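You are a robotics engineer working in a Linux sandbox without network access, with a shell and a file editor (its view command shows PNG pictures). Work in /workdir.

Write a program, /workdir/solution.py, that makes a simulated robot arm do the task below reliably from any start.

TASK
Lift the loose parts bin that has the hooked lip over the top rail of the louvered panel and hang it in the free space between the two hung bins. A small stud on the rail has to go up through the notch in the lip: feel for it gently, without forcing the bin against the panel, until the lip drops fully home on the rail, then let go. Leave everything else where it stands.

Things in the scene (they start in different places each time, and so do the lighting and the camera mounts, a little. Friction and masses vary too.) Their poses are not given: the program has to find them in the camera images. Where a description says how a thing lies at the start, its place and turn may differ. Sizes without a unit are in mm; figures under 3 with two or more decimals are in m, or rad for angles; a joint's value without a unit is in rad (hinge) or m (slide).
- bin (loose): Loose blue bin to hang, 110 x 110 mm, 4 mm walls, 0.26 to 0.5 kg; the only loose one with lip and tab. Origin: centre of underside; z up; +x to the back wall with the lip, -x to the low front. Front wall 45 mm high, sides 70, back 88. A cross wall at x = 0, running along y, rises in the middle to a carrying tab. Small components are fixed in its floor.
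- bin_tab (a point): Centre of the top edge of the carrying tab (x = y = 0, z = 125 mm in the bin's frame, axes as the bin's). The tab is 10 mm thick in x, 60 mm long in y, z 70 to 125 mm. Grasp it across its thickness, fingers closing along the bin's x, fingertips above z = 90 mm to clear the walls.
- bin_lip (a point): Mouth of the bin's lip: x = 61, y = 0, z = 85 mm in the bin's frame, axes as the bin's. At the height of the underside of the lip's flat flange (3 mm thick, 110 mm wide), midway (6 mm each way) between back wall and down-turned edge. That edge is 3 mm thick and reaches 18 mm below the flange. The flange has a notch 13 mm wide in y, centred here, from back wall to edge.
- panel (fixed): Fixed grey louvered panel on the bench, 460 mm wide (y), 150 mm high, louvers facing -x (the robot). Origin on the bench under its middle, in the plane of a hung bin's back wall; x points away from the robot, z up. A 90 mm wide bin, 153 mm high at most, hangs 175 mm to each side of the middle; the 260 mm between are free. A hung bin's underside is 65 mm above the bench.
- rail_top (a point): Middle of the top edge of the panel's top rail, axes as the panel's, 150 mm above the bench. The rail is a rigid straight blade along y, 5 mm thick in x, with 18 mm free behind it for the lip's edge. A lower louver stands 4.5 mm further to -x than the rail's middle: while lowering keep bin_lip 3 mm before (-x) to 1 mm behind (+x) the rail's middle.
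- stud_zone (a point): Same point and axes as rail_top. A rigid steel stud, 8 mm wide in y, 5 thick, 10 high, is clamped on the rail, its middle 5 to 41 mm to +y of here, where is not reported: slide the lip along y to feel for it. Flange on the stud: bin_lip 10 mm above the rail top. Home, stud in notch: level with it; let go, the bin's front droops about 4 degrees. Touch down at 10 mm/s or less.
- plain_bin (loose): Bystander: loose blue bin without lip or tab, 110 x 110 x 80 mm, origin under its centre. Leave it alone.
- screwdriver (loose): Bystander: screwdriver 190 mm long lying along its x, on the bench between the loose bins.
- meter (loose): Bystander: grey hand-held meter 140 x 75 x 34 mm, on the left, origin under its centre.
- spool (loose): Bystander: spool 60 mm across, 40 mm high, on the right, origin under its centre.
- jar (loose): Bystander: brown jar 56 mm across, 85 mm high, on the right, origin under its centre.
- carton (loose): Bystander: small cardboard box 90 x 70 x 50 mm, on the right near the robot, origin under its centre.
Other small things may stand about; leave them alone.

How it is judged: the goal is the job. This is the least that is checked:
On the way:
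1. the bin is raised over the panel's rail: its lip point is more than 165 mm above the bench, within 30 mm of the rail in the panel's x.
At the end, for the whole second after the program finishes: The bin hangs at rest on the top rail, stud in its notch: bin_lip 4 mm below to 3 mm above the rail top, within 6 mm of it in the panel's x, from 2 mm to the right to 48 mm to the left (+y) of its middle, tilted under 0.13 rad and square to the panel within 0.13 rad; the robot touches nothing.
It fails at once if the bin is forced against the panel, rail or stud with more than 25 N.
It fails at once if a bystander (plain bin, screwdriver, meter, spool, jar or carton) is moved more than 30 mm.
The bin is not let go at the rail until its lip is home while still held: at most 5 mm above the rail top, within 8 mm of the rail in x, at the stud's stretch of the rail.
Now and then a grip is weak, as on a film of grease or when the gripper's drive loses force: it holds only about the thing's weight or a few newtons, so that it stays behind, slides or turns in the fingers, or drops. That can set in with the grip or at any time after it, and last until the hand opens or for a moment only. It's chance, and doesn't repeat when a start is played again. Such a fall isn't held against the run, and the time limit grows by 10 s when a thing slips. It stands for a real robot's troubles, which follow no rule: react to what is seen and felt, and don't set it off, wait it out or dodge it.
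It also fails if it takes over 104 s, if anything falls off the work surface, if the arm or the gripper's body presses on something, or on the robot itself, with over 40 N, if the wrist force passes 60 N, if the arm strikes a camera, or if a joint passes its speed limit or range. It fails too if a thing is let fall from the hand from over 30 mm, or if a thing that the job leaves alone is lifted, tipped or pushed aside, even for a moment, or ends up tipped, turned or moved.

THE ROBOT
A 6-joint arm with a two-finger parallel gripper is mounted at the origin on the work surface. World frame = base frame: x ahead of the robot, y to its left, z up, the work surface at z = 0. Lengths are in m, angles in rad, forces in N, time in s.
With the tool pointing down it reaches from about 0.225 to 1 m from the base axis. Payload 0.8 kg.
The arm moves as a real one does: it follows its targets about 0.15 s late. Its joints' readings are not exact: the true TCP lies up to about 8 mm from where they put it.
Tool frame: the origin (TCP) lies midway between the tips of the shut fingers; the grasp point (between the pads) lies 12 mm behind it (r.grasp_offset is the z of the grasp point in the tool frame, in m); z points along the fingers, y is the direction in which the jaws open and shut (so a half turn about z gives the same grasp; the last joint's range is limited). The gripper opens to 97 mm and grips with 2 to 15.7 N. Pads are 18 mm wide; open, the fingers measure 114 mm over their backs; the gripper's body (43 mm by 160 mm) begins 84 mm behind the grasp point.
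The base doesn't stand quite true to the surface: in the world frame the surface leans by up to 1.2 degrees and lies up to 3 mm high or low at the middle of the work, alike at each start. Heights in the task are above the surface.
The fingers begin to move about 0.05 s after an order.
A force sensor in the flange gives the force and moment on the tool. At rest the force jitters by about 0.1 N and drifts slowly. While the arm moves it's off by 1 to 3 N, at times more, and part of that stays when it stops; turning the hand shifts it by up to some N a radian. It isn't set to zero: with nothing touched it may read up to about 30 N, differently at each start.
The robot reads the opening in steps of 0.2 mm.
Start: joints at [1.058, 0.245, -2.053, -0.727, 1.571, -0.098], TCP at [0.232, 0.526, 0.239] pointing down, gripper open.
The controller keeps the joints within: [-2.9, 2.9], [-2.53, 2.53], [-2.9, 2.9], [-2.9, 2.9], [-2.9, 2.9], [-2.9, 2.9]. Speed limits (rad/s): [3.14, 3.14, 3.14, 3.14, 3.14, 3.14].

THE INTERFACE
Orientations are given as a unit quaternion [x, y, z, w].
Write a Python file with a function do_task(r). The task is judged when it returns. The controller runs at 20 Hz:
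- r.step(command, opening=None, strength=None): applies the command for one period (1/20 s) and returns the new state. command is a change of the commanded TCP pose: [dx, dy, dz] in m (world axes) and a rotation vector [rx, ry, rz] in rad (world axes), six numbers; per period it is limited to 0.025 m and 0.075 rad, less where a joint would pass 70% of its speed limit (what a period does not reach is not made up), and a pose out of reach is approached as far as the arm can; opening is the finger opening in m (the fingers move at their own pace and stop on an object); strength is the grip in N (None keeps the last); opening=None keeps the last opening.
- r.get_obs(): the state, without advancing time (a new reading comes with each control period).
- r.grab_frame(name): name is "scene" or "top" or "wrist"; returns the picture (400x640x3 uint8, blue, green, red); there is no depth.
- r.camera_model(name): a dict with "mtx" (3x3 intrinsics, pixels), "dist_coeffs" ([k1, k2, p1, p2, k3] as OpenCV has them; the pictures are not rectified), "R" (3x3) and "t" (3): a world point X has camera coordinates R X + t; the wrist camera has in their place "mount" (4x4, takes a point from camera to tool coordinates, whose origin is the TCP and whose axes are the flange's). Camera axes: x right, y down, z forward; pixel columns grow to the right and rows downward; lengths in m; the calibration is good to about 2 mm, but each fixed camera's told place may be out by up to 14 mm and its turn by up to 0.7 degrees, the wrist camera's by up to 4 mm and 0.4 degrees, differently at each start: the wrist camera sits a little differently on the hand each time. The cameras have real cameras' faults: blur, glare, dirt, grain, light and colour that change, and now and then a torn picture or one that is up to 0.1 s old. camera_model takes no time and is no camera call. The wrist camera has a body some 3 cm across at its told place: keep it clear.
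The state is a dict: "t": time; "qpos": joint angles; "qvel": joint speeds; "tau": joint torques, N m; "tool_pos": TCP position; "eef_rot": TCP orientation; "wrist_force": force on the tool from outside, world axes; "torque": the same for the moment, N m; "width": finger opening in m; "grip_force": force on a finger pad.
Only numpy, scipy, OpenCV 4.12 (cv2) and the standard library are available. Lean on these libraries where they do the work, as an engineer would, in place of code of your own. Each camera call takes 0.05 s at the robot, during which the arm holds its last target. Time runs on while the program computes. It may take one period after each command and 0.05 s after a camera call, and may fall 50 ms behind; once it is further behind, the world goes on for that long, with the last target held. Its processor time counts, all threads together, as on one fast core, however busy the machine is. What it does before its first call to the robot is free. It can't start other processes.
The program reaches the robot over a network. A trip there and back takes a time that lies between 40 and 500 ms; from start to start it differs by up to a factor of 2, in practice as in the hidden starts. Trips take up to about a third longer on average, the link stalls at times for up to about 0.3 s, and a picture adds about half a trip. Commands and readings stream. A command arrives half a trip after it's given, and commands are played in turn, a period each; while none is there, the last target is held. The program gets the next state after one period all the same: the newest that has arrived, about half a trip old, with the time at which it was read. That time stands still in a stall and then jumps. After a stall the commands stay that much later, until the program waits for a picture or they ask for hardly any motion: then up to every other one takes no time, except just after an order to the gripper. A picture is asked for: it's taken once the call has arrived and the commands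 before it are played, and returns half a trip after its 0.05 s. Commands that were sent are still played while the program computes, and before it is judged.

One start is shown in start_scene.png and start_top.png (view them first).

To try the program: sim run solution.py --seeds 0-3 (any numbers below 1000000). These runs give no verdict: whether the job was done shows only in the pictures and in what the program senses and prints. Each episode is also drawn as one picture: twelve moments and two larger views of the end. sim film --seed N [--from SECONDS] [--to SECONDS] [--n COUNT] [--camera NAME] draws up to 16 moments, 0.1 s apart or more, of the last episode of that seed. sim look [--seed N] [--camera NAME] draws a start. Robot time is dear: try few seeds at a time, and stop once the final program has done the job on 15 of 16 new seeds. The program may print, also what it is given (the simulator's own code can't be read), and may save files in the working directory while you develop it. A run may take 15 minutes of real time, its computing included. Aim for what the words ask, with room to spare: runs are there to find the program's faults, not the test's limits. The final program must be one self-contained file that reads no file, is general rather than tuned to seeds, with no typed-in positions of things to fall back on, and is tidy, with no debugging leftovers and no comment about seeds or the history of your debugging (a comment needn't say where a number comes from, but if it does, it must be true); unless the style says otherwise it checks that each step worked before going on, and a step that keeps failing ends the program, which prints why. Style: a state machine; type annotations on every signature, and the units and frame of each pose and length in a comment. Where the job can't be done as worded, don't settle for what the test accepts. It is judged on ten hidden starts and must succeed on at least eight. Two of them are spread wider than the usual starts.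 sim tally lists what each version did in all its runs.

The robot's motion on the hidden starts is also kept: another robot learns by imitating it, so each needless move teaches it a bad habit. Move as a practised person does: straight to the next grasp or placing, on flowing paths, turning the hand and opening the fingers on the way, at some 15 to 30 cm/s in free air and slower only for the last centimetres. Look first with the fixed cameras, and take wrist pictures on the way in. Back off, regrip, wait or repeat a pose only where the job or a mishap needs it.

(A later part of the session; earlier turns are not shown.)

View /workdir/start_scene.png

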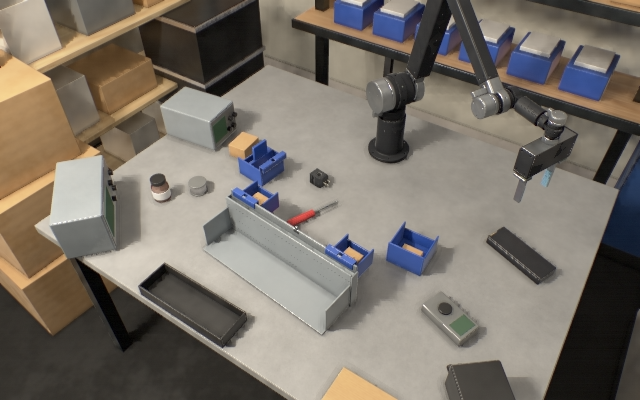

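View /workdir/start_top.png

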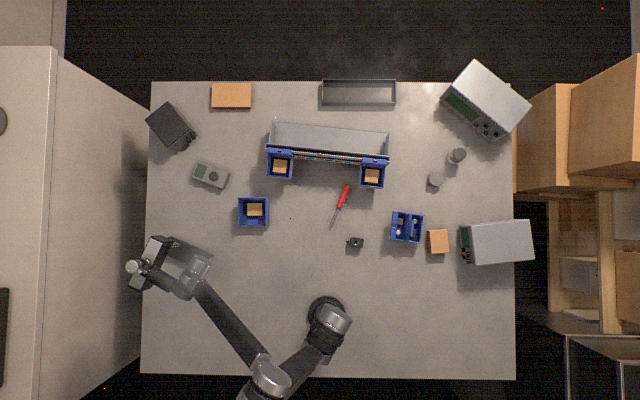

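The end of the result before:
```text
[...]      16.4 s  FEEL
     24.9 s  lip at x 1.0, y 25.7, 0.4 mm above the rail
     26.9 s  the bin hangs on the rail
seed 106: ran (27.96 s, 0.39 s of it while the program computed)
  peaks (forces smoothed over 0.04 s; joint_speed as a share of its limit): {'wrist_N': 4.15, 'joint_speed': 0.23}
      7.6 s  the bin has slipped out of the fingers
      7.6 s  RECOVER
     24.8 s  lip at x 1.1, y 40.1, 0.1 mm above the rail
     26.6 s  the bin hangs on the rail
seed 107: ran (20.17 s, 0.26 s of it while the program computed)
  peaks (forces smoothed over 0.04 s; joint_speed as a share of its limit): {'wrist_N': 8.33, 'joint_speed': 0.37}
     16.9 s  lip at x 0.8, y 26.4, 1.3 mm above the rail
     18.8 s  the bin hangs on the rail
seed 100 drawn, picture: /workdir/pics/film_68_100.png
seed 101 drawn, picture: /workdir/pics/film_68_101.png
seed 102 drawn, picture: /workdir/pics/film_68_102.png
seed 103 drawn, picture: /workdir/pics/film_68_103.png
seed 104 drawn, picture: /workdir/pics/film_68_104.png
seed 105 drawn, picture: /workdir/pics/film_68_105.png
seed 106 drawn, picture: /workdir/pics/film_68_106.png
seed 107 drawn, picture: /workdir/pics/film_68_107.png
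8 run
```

```bash
cd /workdir && python3 -c "
import cv2,numpy as np
ims=[cv2.imread(f'pics/film_68_{s}.png') for s in range(100,108)]
print(ims[0].shape)
b=[i[-375:] for i in ims]
cv2.imwrite('/tmp/m1.png',np.vstack(b[:4]));cv2.imwrite('/tmp/m2.png',np.vstack(b[4:]))
"; ls -la; sim tally | tail -20
```

View /tmp/m1.png

View /tmp/m2.png

```text
(1125, 1200, 3)
total 904
drwxr-xr-x  4 agent agent   4096 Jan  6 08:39 .
drwxr-xr-x 23 root  root    4096 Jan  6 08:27 ..
drwxr-xr-x  2 agent agent   4096 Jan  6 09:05 data
-rw-r--r--  1 agent agent  57275 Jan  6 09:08 dev.py
drwxr-xr-x  2 agent agent   4096 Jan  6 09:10 pics
-rw-r--r--  1 agent agent    320 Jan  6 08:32 probe.py
-rw-r--r--  1 agent agent  56029 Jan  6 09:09 solution.py
-rw-r--r--  1 agent agent 325503 Jan  1  1970 start_scene.png
-rw-r--r--  1 agent agent 456448 Jan  1  1970 start_top.png
-rw-r--r--  1 agent agent   1225 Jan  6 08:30 survey.py
versions 1-3: 19 runs
version 4, dev.py: 2 runs, on seeds 1-2; peak wrist force 35 N, highest fall 92 mm, largest shift of a thing to be left alone 42 mm
version 5, dev.py: 2 runs, on seeds 1-2; peak wrist force 32 N, highest fall 0 mm, largest shift of a thing to be left alone 0 mm
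version 6, dev.py: 4 runs, on seeds 0-3; peak wrist force 60 N, highest fall 0 mm, largest shift of a thing to be left alone 0 mm
version 7, dev.py: 4 runs, on seeds 0-3; peak wrist force 6 N, highest fall 0 mm, largest shift of a thing to be left alone 0 mm
version 8, dev.py: 8 runs, on seeds 4-11; peak wrist force 22 N, highest fall 0 mm, largest shift of a thing to be left alone 0 mm
version 9, dev.py: 2 runs, on seeds 4-5; peak wrist force 6 N, highest fall 0 mm, largest shift of a thing to be left alone 0 mm
version 10, dev.py: 2 runs, on seeds 7-8; peak wrist force 18 N, highest fall 0 mm, largest shift of a thing to be left alone 0 mm
version 11, dev.py: 6 runs, on seeds 1-2,4-5,7-8; peak wrist force 61 N, highest fall 99 mm, largest shift of a thing to be left alone 127 mm
version 12, dev.py: 1 runs, on seeds 2; peak wrist force 6 N, highest fall 50 mm, largest shift of a thing to be left alone 110 mm
version 13, dev.py: 6 runs, on seeds 1-2,4-5,7-8; peak wrist force 23 N, highest fall 70 mm, largest shift of a thing to be left alone 6 mm
version 14, dev.py: 4 runs, on seeds 2,4-5,8; peak wrist force 14 N, highest fall 57 mm, largest shift of a thing to be left alone 62 mm
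version 15, solution.py as it stands: 8 runs, on seeds 100-107; peak wrist force 8 N, highest fall 49 mm, largest shift of a thing to be left alone 0 mm
```

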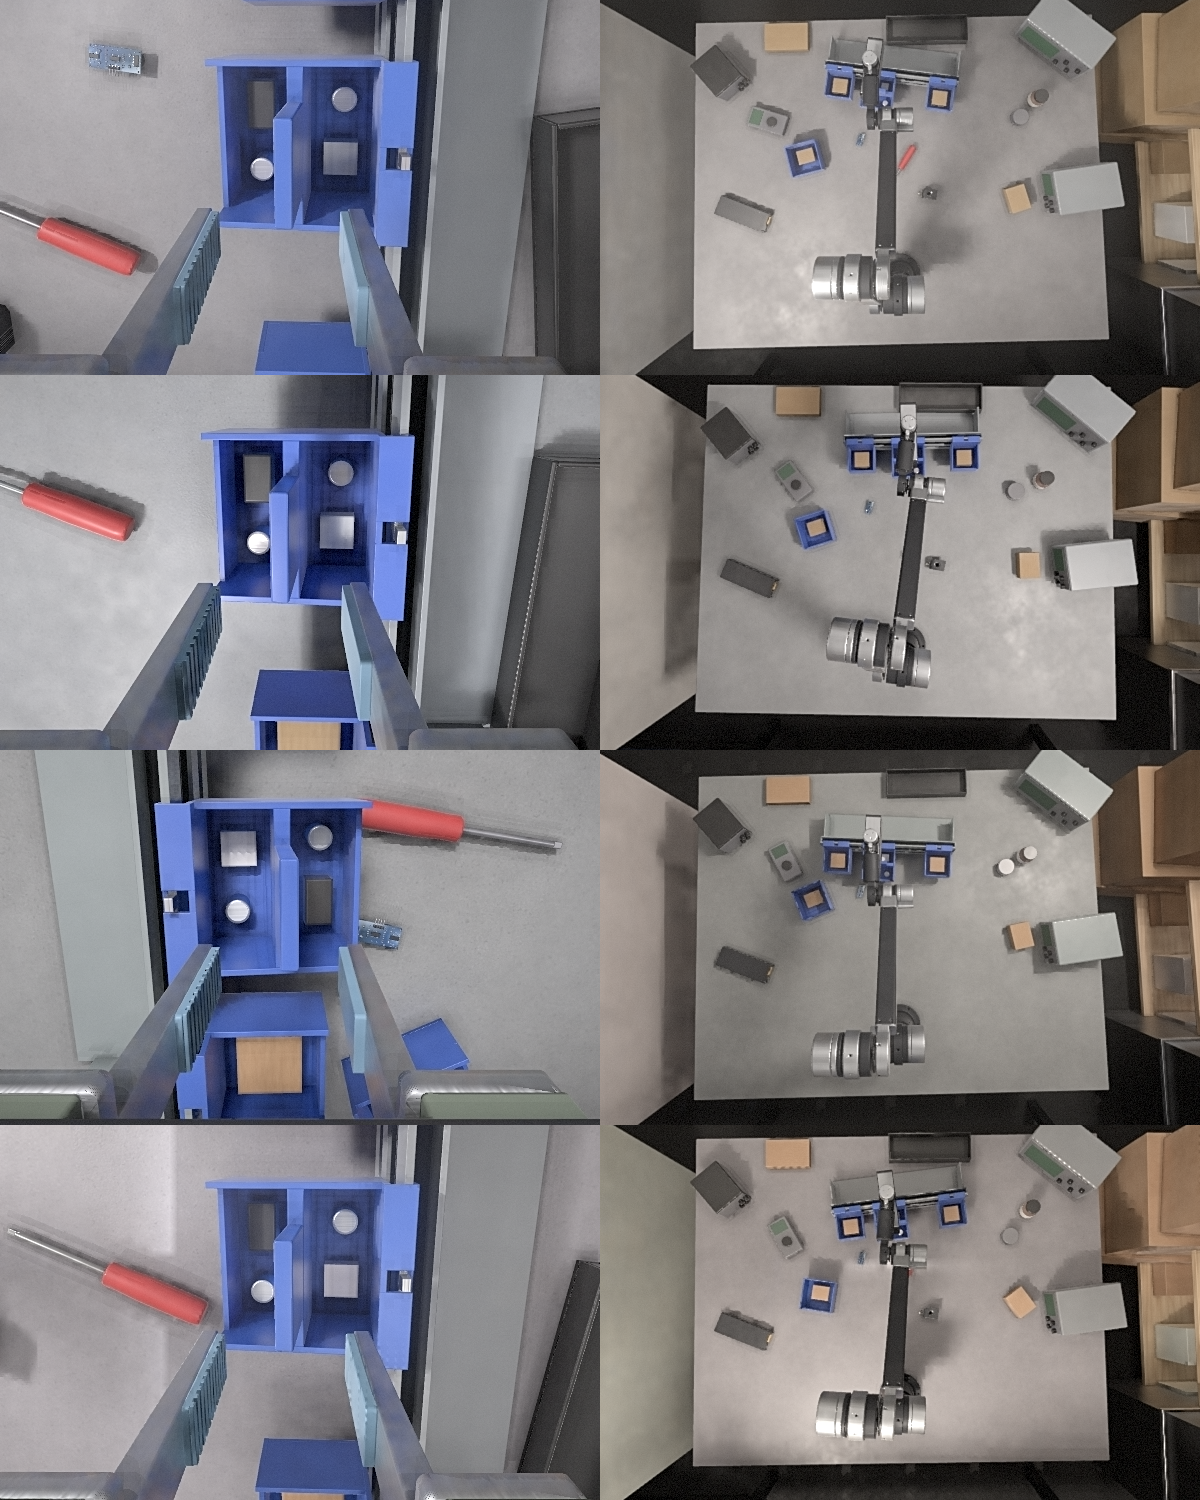

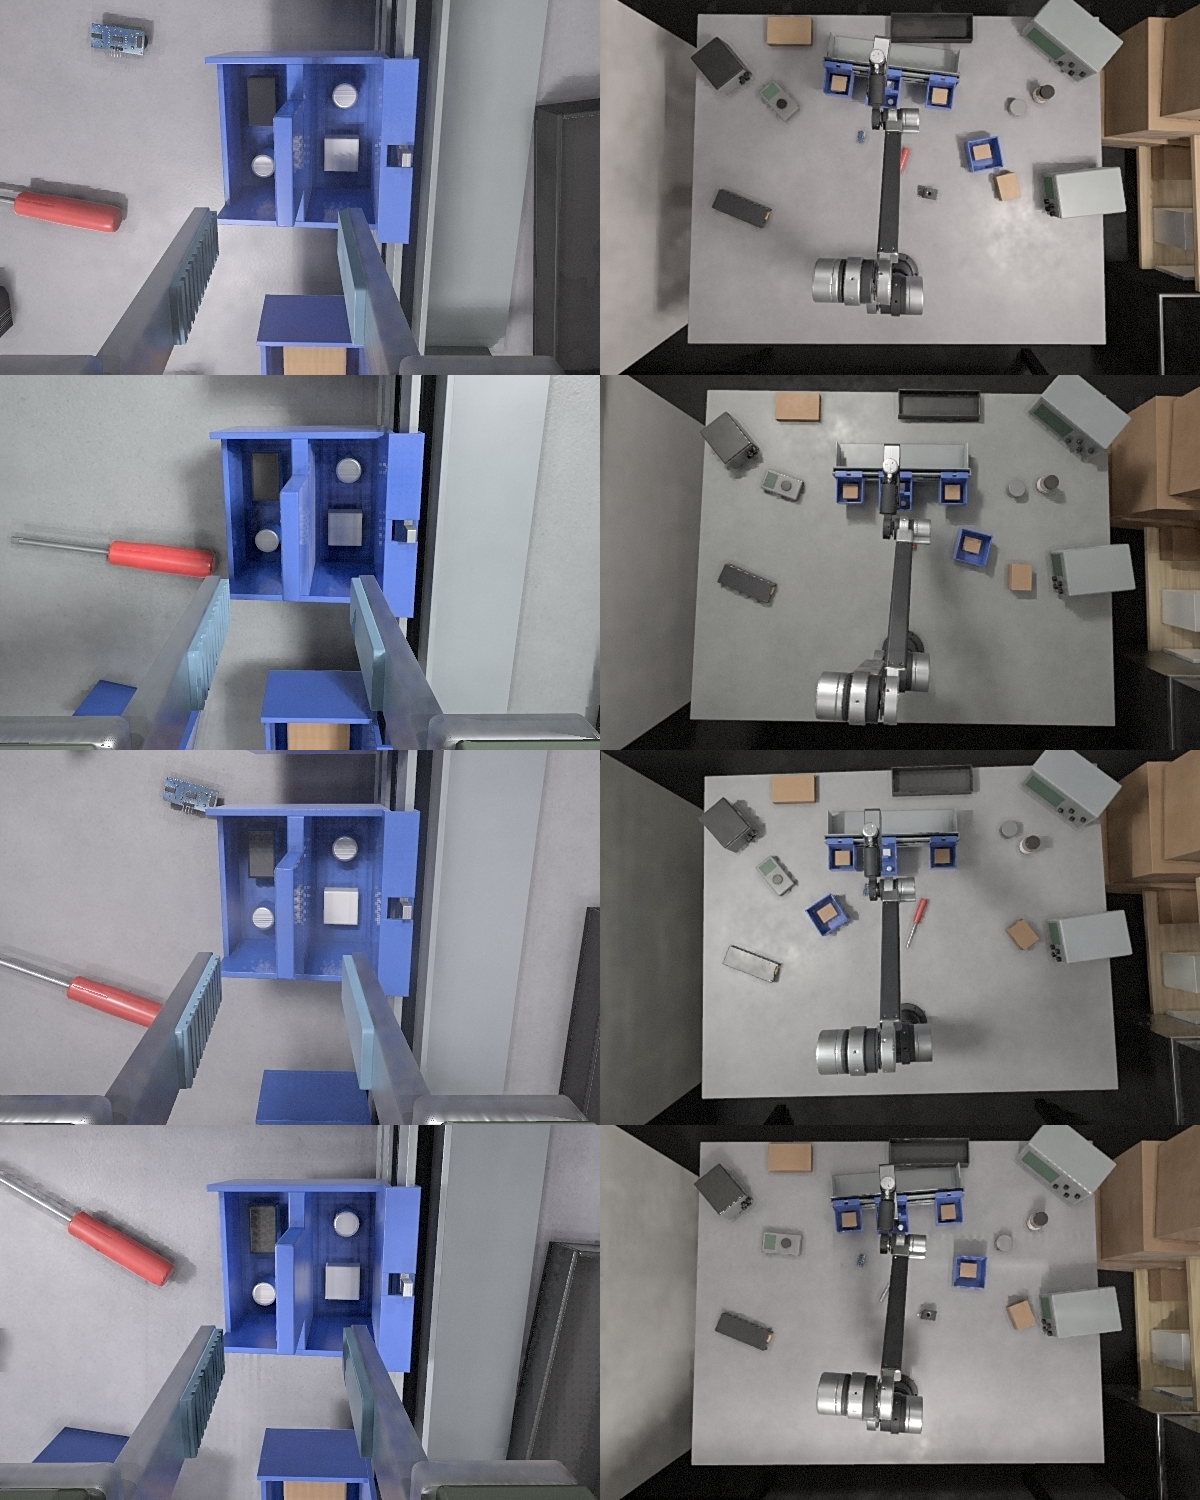

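```bash
cd /workdir && sim run solution.py --seeds 108-115 > /tmp/r108.txt 2>&1; grep -v -E "LOCATE$|APPROACH$|GRASP$|CARRY$|ALIGN$|LOWER$|CHECK$|RELEASE$" /tmp/r108.txt; sim tally | tail -2; sim tally --help 2>&1 | head; grep -l "film_68_102" /tmp/bash_jobs.*/*/stdout
```

```text
seed 108: ran (19.73 s, 0.37 s of it while the program computed)
  peaks (forces smoothed over 0.04 s; joint_speed as a share of its limit): {'wrist_N': 5.18, 'joint_speed': 0.51}
  printed:
     16.6 s  lip at x 0.4, y 14.3, -1.4 mm above the rail
     18.4 s  the bin hangs on the rail
seed 109: ran (21.7 s, 0.21 s of it while the program computed)
  peaks (forces smoothed over 0.04 s; joint_speed as a share of its limit): {'wrist_N': 4.84, 'joint_speed': 0.28}
  printed:
     18.6 s  lip at x 0.7, y 24.6, -1.2 mm above the rail
     20.3 s  the bin hangs on the rail
seed 110: ran (19.48 s, 0.22 s of it while the program computed)
  peaks (forces smoothed over 0.04 s; joint_speed as a share of its limit): {'wrist_N': 4.88, 'joint_speed': 0.53}
  printed:
     16.5 s  lip at x 0.7, y 13.4, 0.2 mm above the rail
     18.1 s  the bin hangs on the rail
seed 111: ran (23.19 s, 0.26 s of it while the program computed)
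  peaks (forces smoothed over 0.04 s; joint_speed as a share of its limit): {'wrist_N': 5.65, 'joint_speed': 0.45}
  printed:
     20.0 s  lip at x 0.8, y 34.4, 0.1 mm above the rail
     21.8 s  the bin hangs on the rail
seed 112: ran (49.48 s, 0.87 s of it while the program computed)
  peaks (forces smoothed over 0.04 s; joint_speed as a share of its limit): {'wrist_N': 7.09, 'joint_speed': 0.37}
  printed:
     14.6 s  lip at x 1.7, y 19.0, 6.9 mm above the rail
     14.6 s  FEEL
     19.2 s  lip at x 1.7, y 18.6, 2.3 mm above the rail
     19.2 s  FEEL
     23.1 s  lip at x -0.5, y 22.4, -6.3 mm above the rail
     24.8 s  the bin does not hang as it should
     24.8 s  RECOVER
     28.5 s  no firm grip on the tab (0.4 mm, 0.0 N)
     28.5 s  RECOVER
     32.9 s  no firm grip on the tab (0.4 mm, 0.0 N)
     32.9 s  RECOVER
     37.4 s  no firm grip on the tab (0.4 mm, 0.0 N)
     37.4 s  RECOVER
     41.9 s  no firm grip on the tab (0.4 mm, 0.0 N)
     41.9 s  RECOVER
     46.3 s  no firm grip on the tab (0.4 mm, 0.0 N)
     46.3 s  RECOVER
    Stopped: GRASP was tried 6 times and the bin does not hang
seed 113: ran (26.09 s, 0.41 s of it while the program computed)
  peaks (forces smoothed over 0.04 s; joint_speed as a share of its limit): {'wrist_N': 5.03, 'joint_speed': 0.33}
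  printed:
     22.9 s  lip at x -0.3, y 20.5, -2.0 mm above the rail
     24.7 s  the bin hangs on the rail
seed 114: ran (24.19 s, 0.99 s of it while the program computed)
  peaks (forces smoothed over 0.04 s; joint_speed as a share of its limit): {'wrist_N': 4.13, 'joint_speed': 0.29}
  printed:
     20.9 s  lip at x 0.9, y 20.3, 0.1 mm above the rail
     22.8 s  the bin hangs on the rail
seed 115: ran (22.57 s, 1.0 s of it while the program computed)
  peaks (forces smoothed over 0.04 s; joint_speed as a share of its limit): {'wrist_N': 3.74, 'joint_speed': 0.35}
  printed:
     19.1 s  lip at x 0.8, y 4.0, -1.3 mm above the rail
     21.2 s  the bin hangs on the rail
seed 108 drawn, picture: /workdir/pics/film_76_108.png
seed 109 drawn, picture: /workdir/pics/film_76_109.png
seed 110 drawn, picture: /workdir/pics/film_76_110.png
seed 111 drawn, picture: /workdir/pics/film_76_111.png
seed 112 drawn, picture: /workdir/pics/film_76_112.png
seed 113 drawn, picture: /workdir/pics/film_76_113.png
seed 114 drawn, picture: /workdir/pics/film_76_114.png
seed 115 drawn, picture: /workdir/pics/film_76_115.png
8 run
version 14, dev.py: 4 runs, on seeds 2,4-5,8; peak wrist force 14 N, highest fall 57 mm, largest shift of a thing to be left alone 62 mm
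version 15, solution.py as it stands: 16 runs, on seeds 100-115; peak wrist force 8 N, highest fall 49 mm, largest shift of a thing to be left alone 13 mm
usage: sim tally [-h] [program]

positional arguments:
  program

options:
  -h, --help  show this help message and exit
```

View /workdir/pics/film_76_112.png

```bash
cd /workdir && sed -n '/seed 112: ran/,/seed 113: ran/p' /tmp/r108.txt; sim film --seed 112 --from 11 --to 26 --n 16 --camera wrist
```

```bash
cd /workdir && sed -n 1,520p solution.py
```

```bash
cd /workdir && sed -n 521,800p solution.py
```

```bash
cd /workdir && sed -n 801,1100p solution.py
```

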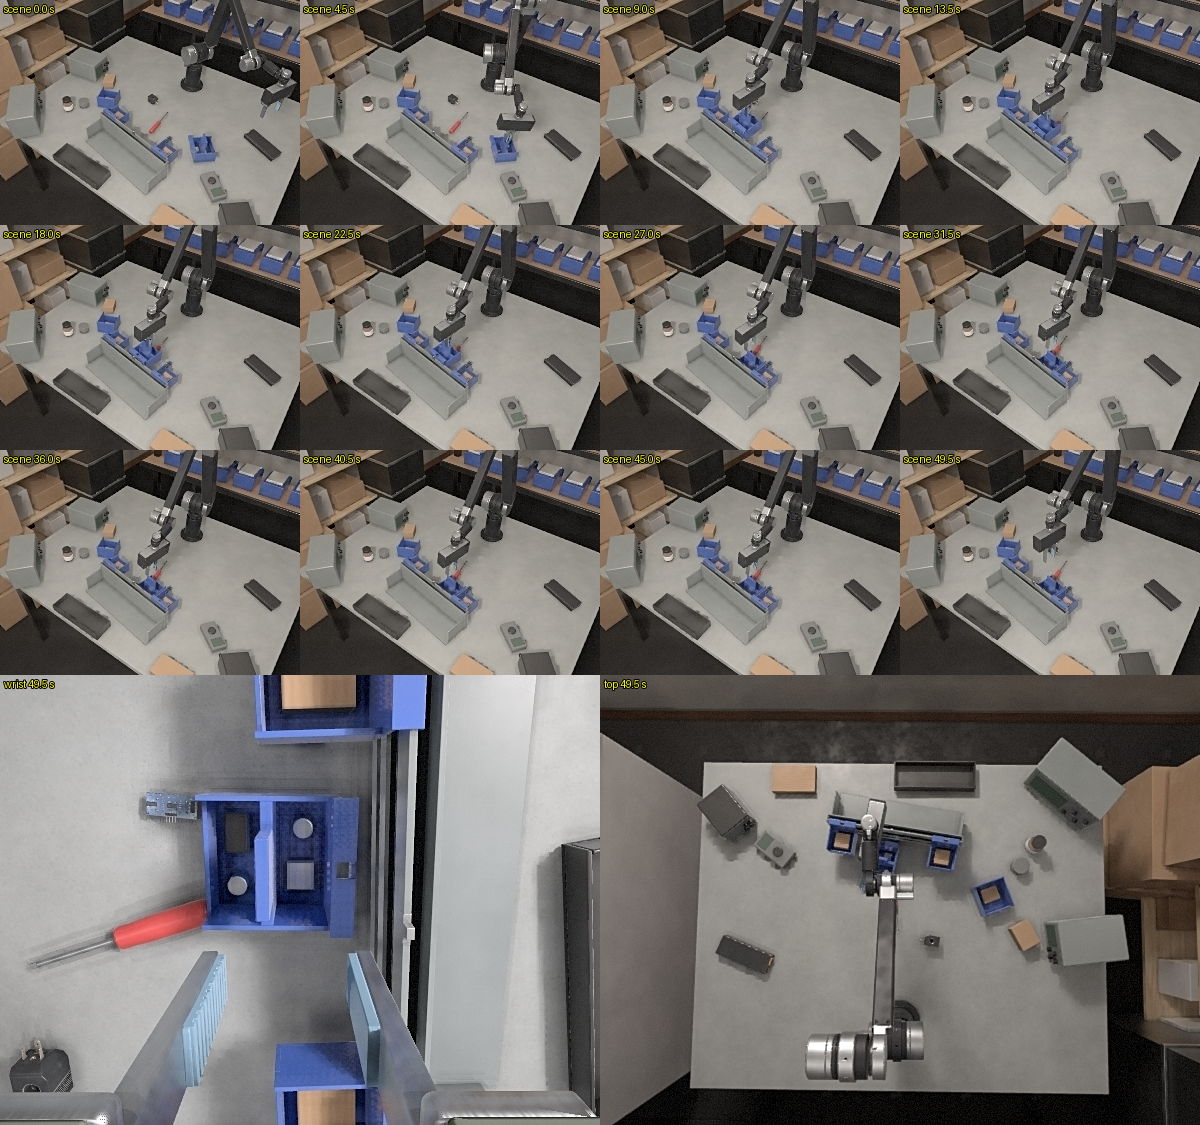

